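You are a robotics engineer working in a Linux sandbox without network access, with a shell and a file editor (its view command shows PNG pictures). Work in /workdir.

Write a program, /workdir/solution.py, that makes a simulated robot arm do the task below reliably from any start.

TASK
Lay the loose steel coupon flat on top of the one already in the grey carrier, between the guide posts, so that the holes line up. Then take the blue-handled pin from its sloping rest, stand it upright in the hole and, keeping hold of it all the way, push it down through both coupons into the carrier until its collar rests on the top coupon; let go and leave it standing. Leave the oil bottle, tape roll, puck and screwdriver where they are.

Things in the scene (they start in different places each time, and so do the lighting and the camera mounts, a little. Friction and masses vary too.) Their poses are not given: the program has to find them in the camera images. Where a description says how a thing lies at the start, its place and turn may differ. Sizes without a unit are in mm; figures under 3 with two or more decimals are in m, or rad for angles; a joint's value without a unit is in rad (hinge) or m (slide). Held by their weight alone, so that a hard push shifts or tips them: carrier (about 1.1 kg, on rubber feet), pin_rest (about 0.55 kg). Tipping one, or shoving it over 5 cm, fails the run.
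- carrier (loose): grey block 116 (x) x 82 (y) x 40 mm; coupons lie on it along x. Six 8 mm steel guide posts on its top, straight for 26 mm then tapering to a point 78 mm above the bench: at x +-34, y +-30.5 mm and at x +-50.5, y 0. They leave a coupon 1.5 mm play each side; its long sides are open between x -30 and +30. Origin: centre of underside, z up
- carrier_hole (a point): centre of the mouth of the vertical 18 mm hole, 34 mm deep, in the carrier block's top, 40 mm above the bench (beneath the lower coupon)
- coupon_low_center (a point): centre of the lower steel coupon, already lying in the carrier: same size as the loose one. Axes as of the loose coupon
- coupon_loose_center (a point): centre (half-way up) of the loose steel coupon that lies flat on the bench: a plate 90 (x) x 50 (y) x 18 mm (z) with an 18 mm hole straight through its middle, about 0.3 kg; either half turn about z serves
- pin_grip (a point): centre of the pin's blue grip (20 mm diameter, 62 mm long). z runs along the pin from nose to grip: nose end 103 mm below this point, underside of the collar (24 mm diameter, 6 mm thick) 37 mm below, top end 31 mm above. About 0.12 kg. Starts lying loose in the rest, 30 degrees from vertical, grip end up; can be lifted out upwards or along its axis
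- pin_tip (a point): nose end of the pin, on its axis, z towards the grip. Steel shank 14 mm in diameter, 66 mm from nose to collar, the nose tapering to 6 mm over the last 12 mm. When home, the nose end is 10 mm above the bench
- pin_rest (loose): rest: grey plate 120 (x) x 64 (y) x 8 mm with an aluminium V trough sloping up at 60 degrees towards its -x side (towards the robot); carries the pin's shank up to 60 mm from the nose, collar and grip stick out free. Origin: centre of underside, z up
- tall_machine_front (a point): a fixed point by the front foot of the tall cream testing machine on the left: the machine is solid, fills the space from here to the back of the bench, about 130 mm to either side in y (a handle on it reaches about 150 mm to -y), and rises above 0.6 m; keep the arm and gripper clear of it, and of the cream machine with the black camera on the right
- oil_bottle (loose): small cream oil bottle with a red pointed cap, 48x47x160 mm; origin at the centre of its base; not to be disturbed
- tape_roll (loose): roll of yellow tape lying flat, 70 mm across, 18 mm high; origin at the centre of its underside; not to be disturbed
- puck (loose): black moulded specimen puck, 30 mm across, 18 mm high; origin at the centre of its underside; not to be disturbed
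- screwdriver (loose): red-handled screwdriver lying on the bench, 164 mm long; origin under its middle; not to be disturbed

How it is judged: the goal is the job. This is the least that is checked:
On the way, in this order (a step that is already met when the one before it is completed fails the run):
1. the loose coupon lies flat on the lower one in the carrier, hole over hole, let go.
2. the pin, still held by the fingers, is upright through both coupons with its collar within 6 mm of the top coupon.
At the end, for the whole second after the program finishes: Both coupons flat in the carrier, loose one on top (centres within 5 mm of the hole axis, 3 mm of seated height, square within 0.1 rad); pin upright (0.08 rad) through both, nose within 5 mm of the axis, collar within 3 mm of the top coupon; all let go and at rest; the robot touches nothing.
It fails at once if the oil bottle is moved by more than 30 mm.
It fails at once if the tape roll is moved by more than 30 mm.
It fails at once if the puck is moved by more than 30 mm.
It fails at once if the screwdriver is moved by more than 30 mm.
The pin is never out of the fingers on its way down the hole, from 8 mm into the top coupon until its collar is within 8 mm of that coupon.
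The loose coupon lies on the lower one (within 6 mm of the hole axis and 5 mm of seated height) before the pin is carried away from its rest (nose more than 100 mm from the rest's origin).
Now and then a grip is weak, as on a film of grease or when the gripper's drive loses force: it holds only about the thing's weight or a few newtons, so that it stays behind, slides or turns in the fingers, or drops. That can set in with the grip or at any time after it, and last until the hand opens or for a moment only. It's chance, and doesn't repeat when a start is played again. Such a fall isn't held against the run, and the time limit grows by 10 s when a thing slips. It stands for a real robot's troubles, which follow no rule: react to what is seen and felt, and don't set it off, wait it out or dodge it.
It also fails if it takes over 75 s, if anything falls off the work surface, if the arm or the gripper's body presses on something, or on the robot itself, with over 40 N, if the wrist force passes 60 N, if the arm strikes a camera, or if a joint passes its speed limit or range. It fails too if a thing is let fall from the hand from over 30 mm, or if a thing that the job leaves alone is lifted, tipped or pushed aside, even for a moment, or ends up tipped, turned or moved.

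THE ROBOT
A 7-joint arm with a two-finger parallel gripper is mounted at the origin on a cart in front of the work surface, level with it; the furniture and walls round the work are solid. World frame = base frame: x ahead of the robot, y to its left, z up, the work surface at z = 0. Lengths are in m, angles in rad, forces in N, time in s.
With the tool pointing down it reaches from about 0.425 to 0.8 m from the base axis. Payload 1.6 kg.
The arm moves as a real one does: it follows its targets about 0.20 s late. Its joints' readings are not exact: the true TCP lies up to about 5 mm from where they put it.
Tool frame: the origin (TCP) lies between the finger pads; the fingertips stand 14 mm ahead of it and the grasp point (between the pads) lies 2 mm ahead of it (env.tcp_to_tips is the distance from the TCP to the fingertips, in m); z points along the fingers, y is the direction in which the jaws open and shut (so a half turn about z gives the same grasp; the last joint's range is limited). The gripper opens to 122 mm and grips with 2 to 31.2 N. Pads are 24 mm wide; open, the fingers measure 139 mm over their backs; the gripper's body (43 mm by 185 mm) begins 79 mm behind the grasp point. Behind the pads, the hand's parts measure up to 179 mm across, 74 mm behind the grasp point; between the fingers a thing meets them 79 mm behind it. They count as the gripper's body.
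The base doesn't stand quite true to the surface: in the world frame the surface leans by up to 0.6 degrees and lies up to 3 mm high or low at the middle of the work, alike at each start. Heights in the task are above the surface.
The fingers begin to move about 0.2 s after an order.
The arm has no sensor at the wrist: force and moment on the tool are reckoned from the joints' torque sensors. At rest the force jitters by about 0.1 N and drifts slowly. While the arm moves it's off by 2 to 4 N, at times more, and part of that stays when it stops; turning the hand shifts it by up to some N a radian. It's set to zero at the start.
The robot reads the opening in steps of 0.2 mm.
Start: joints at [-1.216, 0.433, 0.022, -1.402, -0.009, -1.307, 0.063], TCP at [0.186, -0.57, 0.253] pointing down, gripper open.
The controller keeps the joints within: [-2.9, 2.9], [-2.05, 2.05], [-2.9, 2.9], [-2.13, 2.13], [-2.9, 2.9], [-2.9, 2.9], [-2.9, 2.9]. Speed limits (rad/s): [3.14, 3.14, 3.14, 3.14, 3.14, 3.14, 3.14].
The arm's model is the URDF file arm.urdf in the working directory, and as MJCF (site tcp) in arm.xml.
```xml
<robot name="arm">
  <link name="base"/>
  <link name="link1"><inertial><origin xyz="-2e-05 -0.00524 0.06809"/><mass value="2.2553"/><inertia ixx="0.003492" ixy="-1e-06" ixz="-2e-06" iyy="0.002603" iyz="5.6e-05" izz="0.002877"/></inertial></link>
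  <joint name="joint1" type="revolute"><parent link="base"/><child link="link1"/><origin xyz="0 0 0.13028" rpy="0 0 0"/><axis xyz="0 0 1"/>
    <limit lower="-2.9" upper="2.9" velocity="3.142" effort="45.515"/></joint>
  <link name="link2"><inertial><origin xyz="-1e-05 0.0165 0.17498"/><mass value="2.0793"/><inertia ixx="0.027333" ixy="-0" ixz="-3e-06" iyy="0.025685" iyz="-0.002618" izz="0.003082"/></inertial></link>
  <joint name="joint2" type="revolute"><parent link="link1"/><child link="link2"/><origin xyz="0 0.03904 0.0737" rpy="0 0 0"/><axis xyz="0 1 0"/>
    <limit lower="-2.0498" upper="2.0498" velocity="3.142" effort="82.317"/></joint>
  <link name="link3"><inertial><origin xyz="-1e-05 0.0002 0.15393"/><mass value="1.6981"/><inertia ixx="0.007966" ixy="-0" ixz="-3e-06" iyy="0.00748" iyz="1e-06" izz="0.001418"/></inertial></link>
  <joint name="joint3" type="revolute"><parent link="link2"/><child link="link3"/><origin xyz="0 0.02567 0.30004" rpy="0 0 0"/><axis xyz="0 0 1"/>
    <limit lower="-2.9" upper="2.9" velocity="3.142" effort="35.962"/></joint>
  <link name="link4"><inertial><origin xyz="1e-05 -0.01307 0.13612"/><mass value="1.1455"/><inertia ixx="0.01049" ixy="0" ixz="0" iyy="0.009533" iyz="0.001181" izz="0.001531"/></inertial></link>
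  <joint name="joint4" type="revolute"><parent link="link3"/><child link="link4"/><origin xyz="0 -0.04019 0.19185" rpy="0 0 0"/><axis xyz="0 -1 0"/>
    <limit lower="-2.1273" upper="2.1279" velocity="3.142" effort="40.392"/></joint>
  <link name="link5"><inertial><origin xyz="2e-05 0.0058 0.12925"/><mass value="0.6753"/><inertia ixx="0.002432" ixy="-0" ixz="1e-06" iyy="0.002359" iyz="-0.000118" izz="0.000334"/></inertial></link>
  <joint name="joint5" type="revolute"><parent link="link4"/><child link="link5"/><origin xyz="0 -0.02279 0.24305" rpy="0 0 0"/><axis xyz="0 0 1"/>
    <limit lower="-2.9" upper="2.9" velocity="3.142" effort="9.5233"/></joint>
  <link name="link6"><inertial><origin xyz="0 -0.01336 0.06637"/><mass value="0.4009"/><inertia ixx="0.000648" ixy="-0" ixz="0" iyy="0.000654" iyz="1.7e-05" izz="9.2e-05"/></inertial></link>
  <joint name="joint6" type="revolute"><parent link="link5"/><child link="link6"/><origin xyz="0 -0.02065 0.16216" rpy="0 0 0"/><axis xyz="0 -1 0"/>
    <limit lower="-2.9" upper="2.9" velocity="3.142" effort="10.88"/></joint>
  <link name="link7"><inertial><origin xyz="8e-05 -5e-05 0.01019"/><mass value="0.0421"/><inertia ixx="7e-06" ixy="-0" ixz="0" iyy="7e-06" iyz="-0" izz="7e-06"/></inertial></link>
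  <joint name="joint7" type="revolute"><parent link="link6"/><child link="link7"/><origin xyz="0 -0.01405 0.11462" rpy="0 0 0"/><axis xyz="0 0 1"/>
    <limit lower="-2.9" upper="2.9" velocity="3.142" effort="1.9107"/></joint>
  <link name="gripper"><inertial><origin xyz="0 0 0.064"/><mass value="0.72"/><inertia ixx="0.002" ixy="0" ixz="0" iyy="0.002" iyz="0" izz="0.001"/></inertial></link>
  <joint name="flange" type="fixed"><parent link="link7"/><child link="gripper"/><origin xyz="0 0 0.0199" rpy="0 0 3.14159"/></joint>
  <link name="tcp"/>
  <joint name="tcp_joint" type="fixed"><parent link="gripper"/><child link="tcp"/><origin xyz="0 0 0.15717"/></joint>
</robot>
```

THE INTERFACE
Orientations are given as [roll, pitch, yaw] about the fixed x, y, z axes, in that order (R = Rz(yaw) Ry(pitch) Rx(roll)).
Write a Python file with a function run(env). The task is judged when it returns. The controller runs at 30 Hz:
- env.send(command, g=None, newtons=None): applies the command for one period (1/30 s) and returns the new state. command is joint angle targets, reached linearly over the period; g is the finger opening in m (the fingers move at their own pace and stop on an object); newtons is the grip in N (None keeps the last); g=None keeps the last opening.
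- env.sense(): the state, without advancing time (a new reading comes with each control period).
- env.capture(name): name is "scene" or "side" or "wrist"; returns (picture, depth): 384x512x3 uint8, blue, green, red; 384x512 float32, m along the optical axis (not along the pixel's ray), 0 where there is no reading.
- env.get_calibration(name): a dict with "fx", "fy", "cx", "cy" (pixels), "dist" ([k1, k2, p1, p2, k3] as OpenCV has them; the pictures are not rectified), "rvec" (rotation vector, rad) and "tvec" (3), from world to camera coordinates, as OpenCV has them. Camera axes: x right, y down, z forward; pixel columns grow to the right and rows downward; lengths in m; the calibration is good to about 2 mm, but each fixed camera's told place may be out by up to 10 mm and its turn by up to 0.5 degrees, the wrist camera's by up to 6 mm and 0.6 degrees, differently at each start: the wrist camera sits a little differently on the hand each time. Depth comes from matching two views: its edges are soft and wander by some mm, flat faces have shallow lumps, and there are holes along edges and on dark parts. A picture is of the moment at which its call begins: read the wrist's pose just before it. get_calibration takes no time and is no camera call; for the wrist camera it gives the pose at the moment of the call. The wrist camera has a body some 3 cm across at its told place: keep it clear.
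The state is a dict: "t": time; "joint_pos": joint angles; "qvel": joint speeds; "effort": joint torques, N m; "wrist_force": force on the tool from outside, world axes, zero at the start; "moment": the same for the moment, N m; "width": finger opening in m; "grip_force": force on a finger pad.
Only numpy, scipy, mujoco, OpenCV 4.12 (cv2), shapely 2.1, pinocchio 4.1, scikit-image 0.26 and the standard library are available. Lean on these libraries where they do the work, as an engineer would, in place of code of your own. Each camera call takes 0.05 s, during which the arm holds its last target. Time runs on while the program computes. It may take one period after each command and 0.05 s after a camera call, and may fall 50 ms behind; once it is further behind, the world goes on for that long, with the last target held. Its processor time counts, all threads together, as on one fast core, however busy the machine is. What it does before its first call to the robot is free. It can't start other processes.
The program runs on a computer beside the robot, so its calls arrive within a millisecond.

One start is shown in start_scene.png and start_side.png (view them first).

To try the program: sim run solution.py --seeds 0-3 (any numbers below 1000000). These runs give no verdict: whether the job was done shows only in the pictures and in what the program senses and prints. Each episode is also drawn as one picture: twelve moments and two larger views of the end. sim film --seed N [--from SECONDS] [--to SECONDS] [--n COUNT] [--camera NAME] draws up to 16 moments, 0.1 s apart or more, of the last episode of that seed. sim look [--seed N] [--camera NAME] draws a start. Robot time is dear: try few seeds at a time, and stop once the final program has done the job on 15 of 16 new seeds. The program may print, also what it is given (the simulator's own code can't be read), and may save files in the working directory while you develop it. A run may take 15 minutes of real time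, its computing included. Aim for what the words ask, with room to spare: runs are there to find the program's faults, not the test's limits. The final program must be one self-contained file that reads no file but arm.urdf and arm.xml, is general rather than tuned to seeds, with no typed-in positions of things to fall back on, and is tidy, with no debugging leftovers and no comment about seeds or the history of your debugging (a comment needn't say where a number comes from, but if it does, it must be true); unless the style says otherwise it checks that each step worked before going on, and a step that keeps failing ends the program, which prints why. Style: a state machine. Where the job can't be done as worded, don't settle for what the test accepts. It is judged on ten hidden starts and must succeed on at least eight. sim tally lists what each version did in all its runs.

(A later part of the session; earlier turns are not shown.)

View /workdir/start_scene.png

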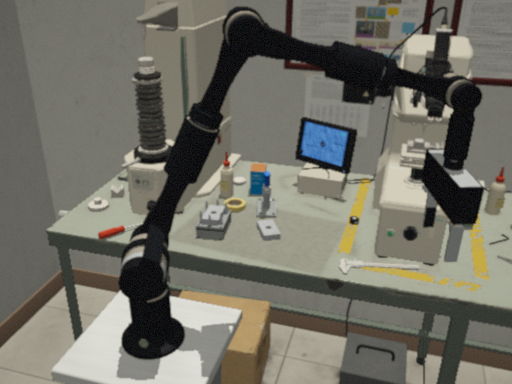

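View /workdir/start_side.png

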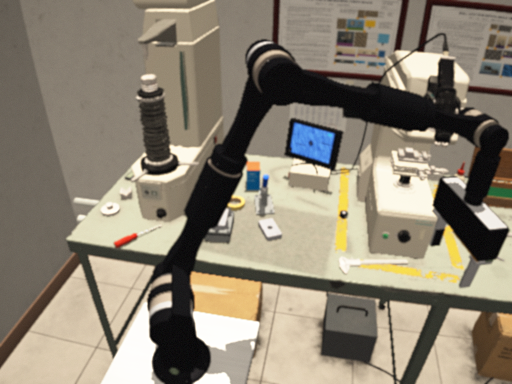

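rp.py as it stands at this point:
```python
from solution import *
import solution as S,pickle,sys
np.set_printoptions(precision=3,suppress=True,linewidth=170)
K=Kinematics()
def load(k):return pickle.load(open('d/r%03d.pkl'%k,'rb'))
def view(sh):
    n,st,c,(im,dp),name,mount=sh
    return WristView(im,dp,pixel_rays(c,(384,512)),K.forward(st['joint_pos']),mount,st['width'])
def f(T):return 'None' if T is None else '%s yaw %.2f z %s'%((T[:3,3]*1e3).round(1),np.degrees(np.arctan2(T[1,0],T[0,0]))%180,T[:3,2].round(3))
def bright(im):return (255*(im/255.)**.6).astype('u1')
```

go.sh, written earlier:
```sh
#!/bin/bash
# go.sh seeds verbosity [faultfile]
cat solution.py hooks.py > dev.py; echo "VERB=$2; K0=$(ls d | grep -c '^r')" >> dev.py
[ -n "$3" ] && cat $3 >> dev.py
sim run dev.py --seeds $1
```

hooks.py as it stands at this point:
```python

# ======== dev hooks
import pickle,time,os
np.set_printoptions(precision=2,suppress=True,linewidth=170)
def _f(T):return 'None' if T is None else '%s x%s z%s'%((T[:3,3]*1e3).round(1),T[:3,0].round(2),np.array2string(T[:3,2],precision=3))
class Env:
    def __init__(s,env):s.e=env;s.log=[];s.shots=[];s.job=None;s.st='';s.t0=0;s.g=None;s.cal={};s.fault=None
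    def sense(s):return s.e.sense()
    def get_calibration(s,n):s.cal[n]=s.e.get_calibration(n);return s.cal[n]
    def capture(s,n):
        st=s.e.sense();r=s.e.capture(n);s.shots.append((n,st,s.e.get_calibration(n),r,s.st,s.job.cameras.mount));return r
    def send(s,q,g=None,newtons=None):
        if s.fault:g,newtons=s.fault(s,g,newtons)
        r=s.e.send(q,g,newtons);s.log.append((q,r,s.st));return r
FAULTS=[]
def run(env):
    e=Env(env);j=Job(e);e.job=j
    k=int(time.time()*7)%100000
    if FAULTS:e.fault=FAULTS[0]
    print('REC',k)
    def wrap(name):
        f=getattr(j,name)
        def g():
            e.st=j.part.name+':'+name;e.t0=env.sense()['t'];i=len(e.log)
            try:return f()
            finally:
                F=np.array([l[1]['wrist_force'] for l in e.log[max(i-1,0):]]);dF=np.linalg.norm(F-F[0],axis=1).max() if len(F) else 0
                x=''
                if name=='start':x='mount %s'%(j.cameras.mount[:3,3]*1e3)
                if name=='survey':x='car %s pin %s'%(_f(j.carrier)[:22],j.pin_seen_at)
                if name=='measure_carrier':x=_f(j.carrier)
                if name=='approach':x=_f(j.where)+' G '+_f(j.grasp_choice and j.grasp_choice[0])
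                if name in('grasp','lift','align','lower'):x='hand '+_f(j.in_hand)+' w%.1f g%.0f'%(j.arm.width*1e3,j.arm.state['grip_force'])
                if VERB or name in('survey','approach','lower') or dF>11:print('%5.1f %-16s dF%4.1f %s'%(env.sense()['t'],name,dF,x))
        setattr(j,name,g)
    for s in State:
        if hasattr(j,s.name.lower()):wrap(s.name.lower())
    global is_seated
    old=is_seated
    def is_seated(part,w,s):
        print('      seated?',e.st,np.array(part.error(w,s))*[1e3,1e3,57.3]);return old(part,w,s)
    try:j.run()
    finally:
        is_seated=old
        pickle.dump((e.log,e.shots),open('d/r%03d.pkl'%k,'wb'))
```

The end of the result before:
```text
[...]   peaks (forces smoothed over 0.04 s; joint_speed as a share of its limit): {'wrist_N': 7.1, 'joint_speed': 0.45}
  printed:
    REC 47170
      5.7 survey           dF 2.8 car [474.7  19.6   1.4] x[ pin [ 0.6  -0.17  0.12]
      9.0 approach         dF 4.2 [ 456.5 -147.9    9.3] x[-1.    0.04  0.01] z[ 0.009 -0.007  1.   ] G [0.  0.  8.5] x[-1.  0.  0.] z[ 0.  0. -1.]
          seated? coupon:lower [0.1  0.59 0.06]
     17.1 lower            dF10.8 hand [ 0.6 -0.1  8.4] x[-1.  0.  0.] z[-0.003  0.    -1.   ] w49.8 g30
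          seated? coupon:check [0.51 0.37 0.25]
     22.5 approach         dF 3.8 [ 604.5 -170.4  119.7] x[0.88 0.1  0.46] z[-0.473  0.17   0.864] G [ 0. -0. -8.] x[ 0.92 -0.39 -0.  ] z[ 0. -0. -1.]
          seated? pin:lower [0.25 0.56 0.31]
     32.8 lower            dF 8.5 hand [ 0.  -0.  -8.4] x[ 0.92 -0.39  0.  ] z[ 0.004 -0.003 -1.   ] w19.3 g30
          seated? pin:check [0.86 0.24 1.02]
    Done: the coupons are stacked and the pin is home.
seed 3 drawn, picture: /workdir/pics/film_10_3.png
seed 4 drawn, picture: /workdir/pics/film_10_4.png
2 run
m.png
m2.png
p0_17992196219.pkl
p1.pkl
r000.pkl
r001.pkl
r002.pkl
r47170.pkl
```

```bash
cd /workdir; sim film --seed 3 --from 24.8 --to 26.5 --n 8 --camera wrist
sed -i "s/    k=int(time.time()\*7)%100000/    k=1000+int.from_bytes(os.urandom(2),'big')/" hooks.py
cat >> hooks.py <<'E'
def drops(*plan):
    """plan: (state, predicate(tool position, job, elapsed)); opens the jaws briefly"""
    todo=list(plan);st={'until':None}
    def f(e,g,n):
        s=e.e.sense();j=e.job
        if st['until'] is not None:
            if s['t']>st['until'] or g is not None:
                st['until']=None;return (0. if g is None else g),n
            return g,n
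        if todo and e.st==todo[0][0] and todo[0][1](j.kinematics.forward(s['joint_pos'])[:3,3],j,s['t']-e.t0):
            todo.pop(0);st['until']=s['t']+.2;print('   INJECT drop',round(s['t'],1));return s['width']+.002,n
        return g,n
    return f
near=lambda r:(lambda p,j,t:np.linalg.norm(p[:2]-j.carrier[:2,3])<r)
after=lambda T:(lambda p,j,t:t>T)
E
echo "FAULTS=[drops(('coupon:carry',near(.11)))]" > fA.py; ./go.sh 5-5 0 fA.py
echo "FAULTS=[drops(('pin:carry',after(.3)))]" > fB.py; ./go.sh 6-6 0 fB.py
```

```text
picture: /workdir/pics/part_1_3.png
seed 5: ran (37.29 s, 1.18 s of it while the program computed)
  peaks (forces smoothed over 0.04 s; joint_speed as a share of its limit): {'wrist_N': 6.12, 'joint_speed': 0.44}
  printed:
    REC 29799
      5.7 survey           dF 3.2 car [525.2  27.3   2.1] x[ pin [ 0.59 -0.12  0.12]
     10.6 approach         dF 4.5 [ 522.6 -209.8    9.6] x[-0.86  0.51  0.  ] z[ 0.002 -0.005  1.   ] G [ 0.  0. 10.] x[-0.91  0.   -0.42] z[ 0.423  0.    -0.906]
       INJECT drop 15.1
    15.8 s, CARRY (coupon): it slipped out of the fingers
     21.0 survey           dF 4.9 car [525.6  27.7   2.9] x[ pin [ 0.59 -0.12  0.12]
     24.0 approach         dF 5.0 [ 587.5 -124.   120.3] x[ 0.87 -0.04  0.5 ] z[-0.499 -0.062  0.865] G [ 0.  0. -8.] x[ 0.99  0.15 -0.  ] z[ 0. -0. -1.]
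          seated? pin:lower [0.74 0.19 0.13]
     34.2 lower            dF 8.7 hand [-0.1  0.1 -8.2] x[0.99 0.15 0.  ] z[ 0.001  0.005 -1.   ] w19.3 g30
          seated? pin:check [0.34 0.09 0.76]
    Done: the coupons are stacked and the pin is home.
seed 5 drawn, picture: /workdir/pics/film_11_5.png
1 run
seed 6: ran (49.58 s, 2.16 s of it while the program computed)
  peaks (forces smoothed over 0.04 s; joint_speed as a share of its limit): {'wrist_N': 5.51, 'joint_speed': 0.43}
  printed:
    REC 50309
      5.7 survey           dF 4.5 car [490.6 -53.7   1.6] x[ pin [ 0.62 -0.12  0.12]
      9.1 approach         dF 3.1 [ 490.9 -280.4    8.7] x[-1.    0.01  0.01] z[ 0.012 -0.004  1.   ] G [0.  0.  8.5] x[-1.  0.  0.] z[ 0.  0. -1.]
          seated? coupon:lower [0.2  0.45 0.13]
     17.0 lower            dF 7.4 hand [0.2 0.  8.4] x[-1. -0. -0.] z[ 0.003  0.001 -1.   ] w49.8 g30
          seated? coupon:check [0.19 0.32 0.17]
     22.1 approach         dF 3.8 [ 623.7 -115.6  120.4] x[0.87 0.02 0.5 ] z[-0.502  0.018  0.865] G [-0. -0. -8.] x[ 1.   -0.05 -0.  ] z[-0. -0. -1.]
       INJECT drop 26.2
    26.9 s, CARRY (pin): it slipped out of the fingers
     31.9 survey           dF 5.7 car [491.5 -54.    2.3] x[ pin [ 0.49 -0.11  0.01]
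     33.4 approach         dF 0.0 [ 491.6 -109.4   13.5] x[ 0.06  1.   -0.  ] z[-0.998  0.06   0.002] G None
    33.2 s, APPROACH (pin): there is no way to grip it where it lies
     36.8 survey           dF 3.6 car [491.5 -54.    2.3] x[ pin [ 0.49 -0.11  0.01]
     38.3 approach         dF 0.0 [ 492.5 -109.5   13.5] x[-0.    0.05 -1.  ] z[-0.998  0.058  0.003] G None
    38.2 s, APPROACH (pin): there is no way to grip it where it lies
     41.8 survey           dF 5.3 car [491.5 -54.    2.3] x[ pin [ 0.49 -0.11  0.01]
     43.3 approach         dF 0.0 [ 492.2 -109.5   13.5] x[ 0.06  1.   -0.  ] z[-0.998  0.058  0.002] G None
    43.1 s, APPROACH (pin): there is no way to grip it where it lies
     46.8 survey           dF 4.8 car [491.5 -54.    2.3] x[ pin [ 0.49 -0.11  0.01]
     48.3 approach         dF 0.0 [ 491.6 -109.4   13.5] x[ 0.06  1.   -0.  ] z[-0.998  0.059  0.003] G None
    48.1 s, APPROACH (pin): there is no way to grip it where it lies
    Giving up at step APPROACH: there is no way to grip it where it lies
seed 6 drawn, picture: /workdir/pics/film_12_6.png
1 run
```

View /workdir/pics/part_1_3.png

View /workdir/pics/film_12_6.png

View /workdir/pics/film_11_5.png

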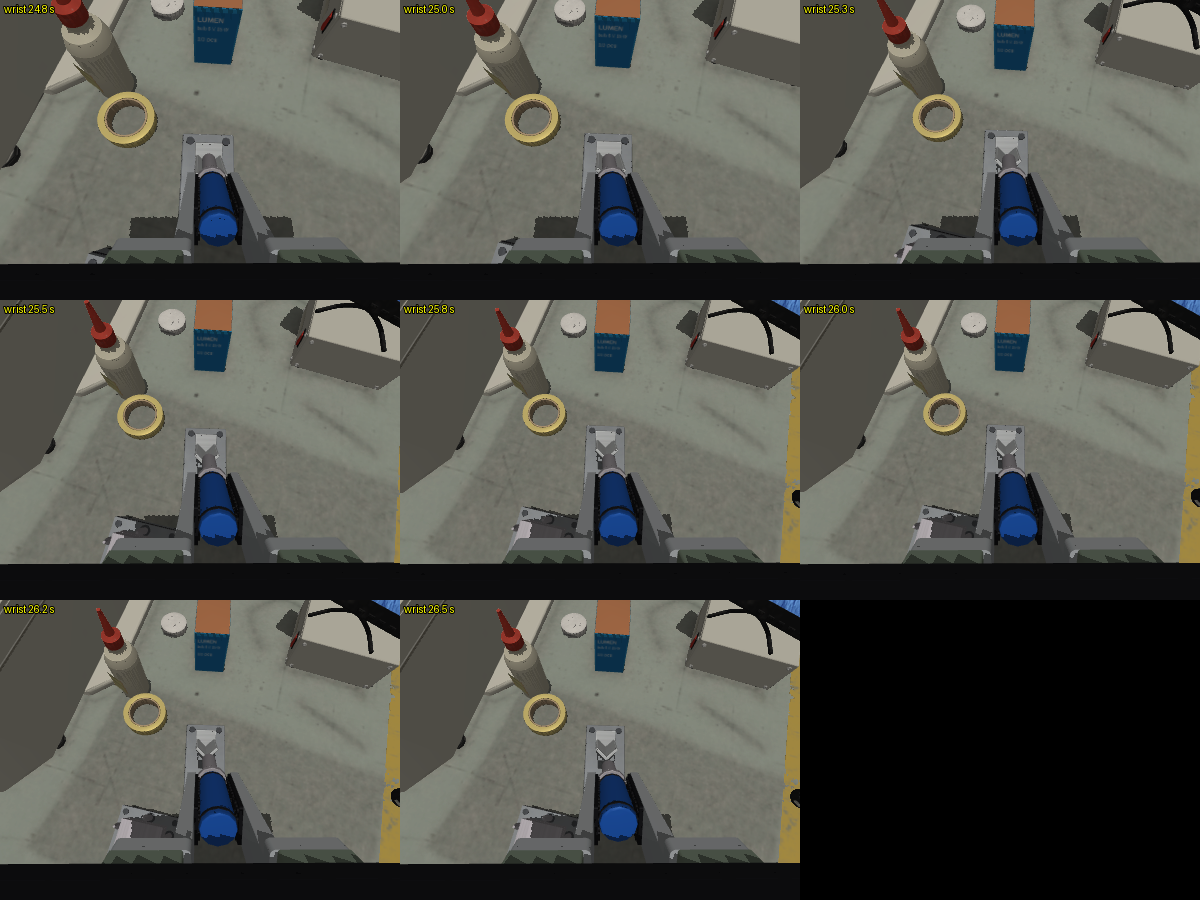

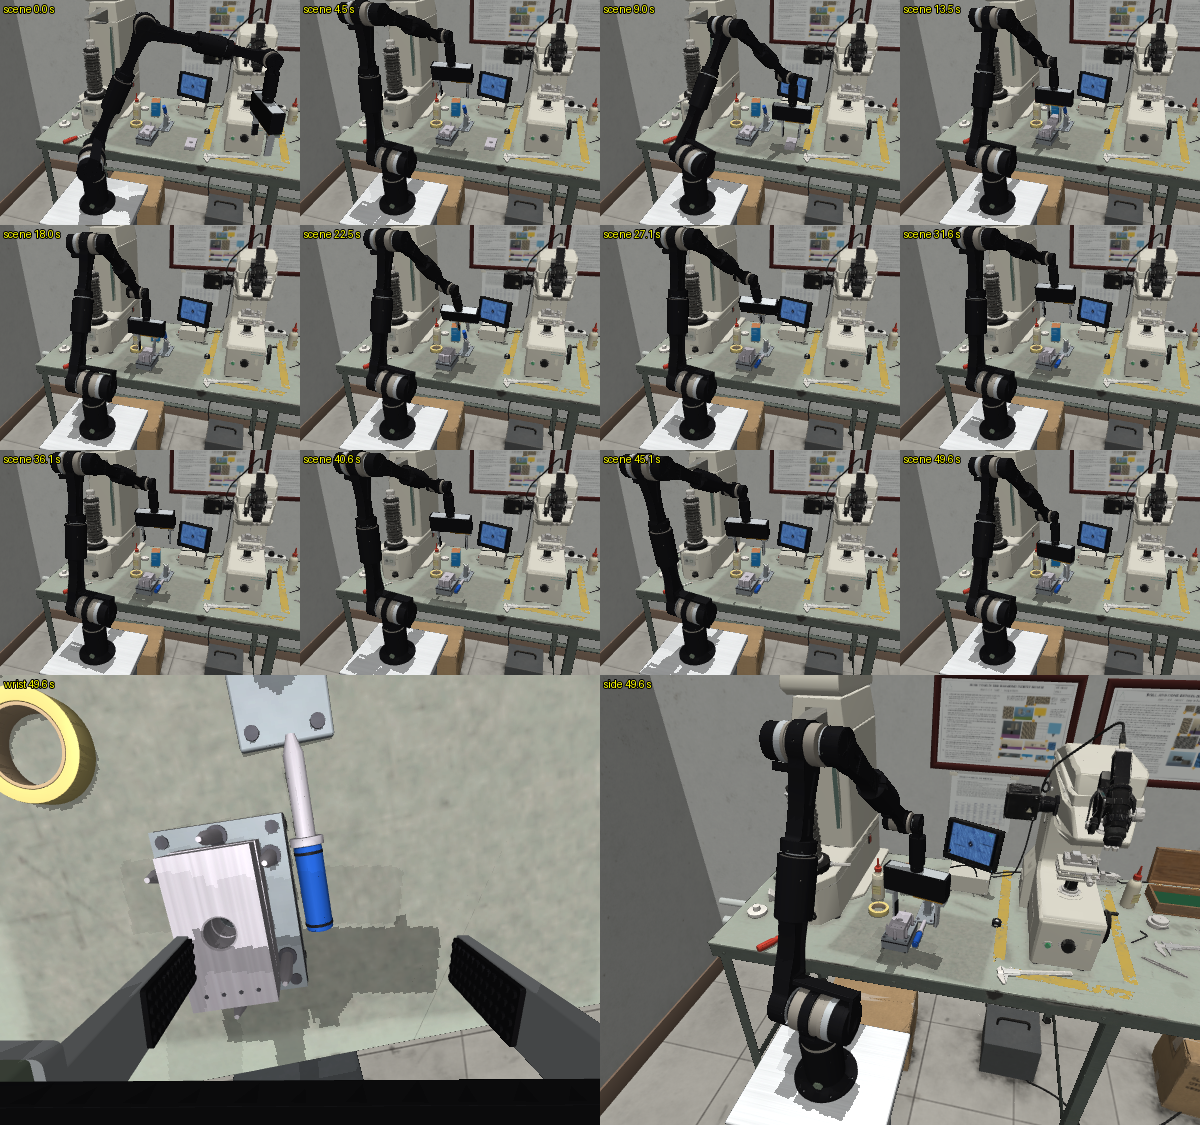

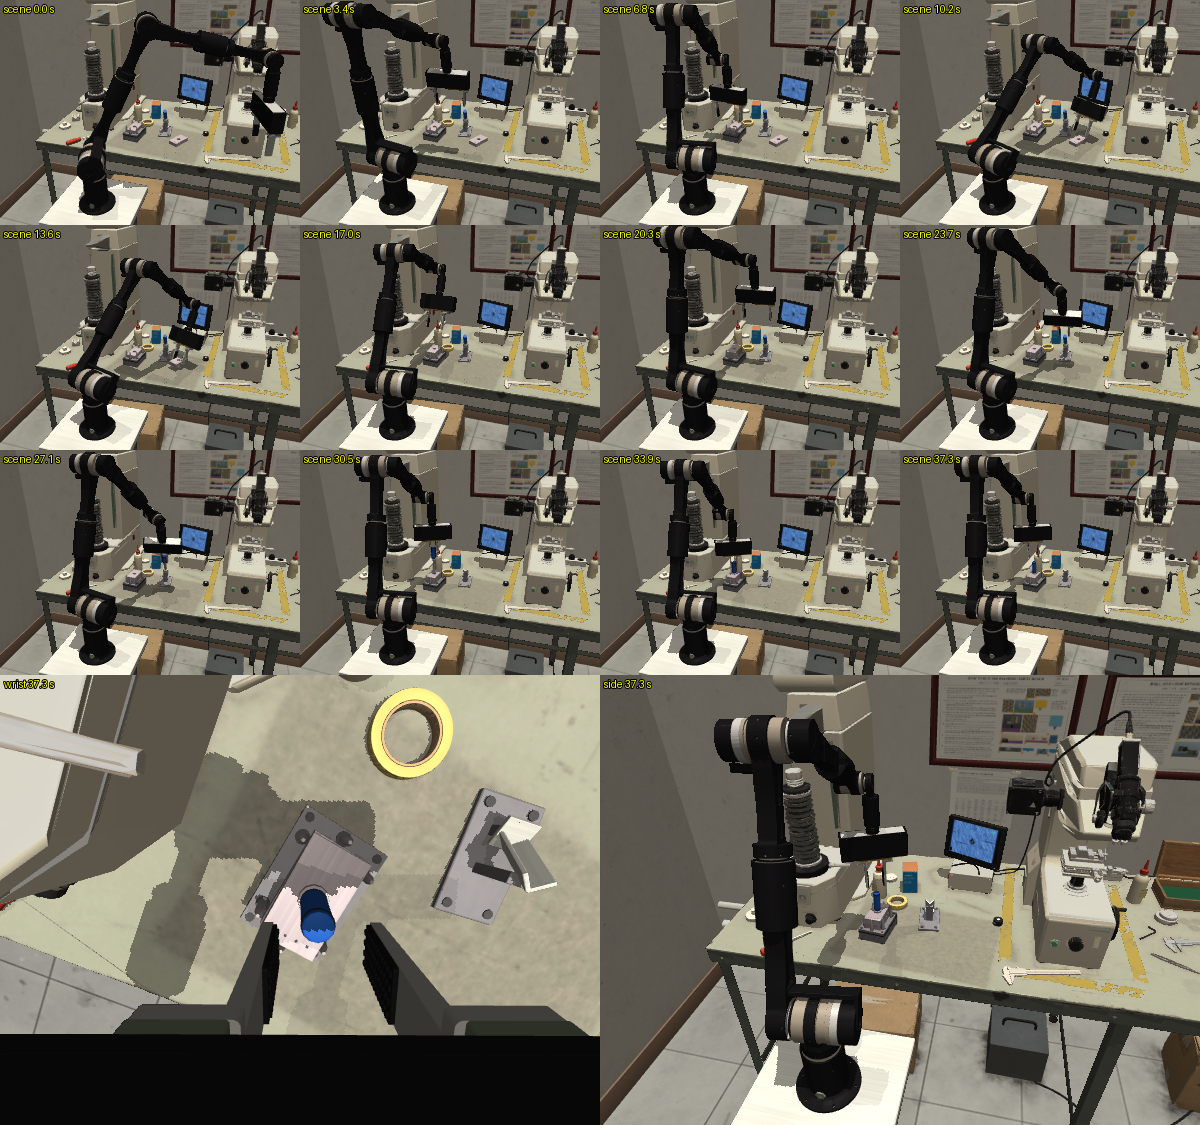

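```bash
cd /workdir; cat > t6.py <<'E'
from rp import *
log,shots=load(29799)
class E:
    def sense(s):return shots[0][1]
    def get_calibration(s,n):return [x for x in shots if x[0]==n][0][2]
    def capture(s,n):return [x for x in shots if x[0]==n][0][3]
C=Cameras(E(),K);sur=C.surroundings()
sel=lambda P:P[(P[:,0]>.38)&(P[:,0]<.66)&(P[:,1]>.06)&(P[:,1]<.17)&(P[:,2]>.12)]
print('fixed',sel(sur))
ws=[s for s in shots if s[0]=='wrist']
for s in ws:
    v=view(s);P=sel(v.points[v.things]);print(s[4],len(P),P[P[:,1].argmin()] if len(P) else '')
I=np.zeros((900,1200,3),'u1')
def put(P,c):
    for p in P:cv2.circle(I,(int((.45-p[1])*1000),int((1-p[0])*1000)),2,c(p),-1)
put(sur,lambda p:(int(min(255,p[2]*500)),200,50))
v=view(ws[-1]);put(voxels(v.points[v.things&(v.points[...,2]>.1)],.004,1),lambda p:(0,0,255))
cv2.imwrite('d/m.png',I)
E
python t6.py
```

View /workdir/d/m.png

```text
fixed [[0.51  0.169 0.134]
 [0.518 0.164 0.149]
 [0.512 0.168 0.149]
 [0.521 0.163 0.163]
 [0.539 0.159 0.163]
 [0.547 0.159 0.163]
 [0.575 0.158 0.165]
 [0.511 0.169 0.164]
 [0.518 0.163 0.179]
 [0.533 0.159 0.178]
 [0.547 0.157 0.178]
 [0.56  0.158 0.177]
 [0.582 0.159 0.18 ]
 [0.59  0.158 0.179]
 [0.517 0.166 0.18 ]
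 [0.524 0.161 0.194]
 [0.531 0.159 0.195]
 [0.543 0.161 0.194]
 [0.567 0.159 0.192]
 [0.577 0.152 0.195]
 [0.626 0.163 0.193]
 [0.64  0.164 0.193]
 [0.654 0.165 0.193]
 [0.565 0.15  0.209]
 [0.58  0.149 0.204]
 [0.535 0.164 0.199]
 [0.55  0.163 0.198]
 [0.569 0.155 0.21 ]
 [0.583 0.163 0.205]
 [0.587 0.158 0.203]
 [0.562 0.162 0.213]]
coupon:start 1728 [0.605 0.151 0.138]
coupon:survey 2048 [0.59  0.152 0.129]
coupon:survey 2606 [0.654 0.152 0.137]
coupon:measure_carrier 4805 [0.573 0.152 0.126]
coupon:grasp 0 
coupon:grasp 0 
coupon:lift 0 
coupon:survey 1870 [0.571 0.152 0.127]
coupon:survey 2515 [0.586 0.152 0.131]
pin:locate_pin 0 
pin:grasp 0 
pin:grasp 0 
pin:lift 0 
pin:align 12405 [0.57  0.118 0.207]
pin:align 14946 [0.571 0.119 0.209]
pin:lower 3988 [0.566 0.153 0.133]
pin:check 15351 [0.571 0.119 0.205]
```

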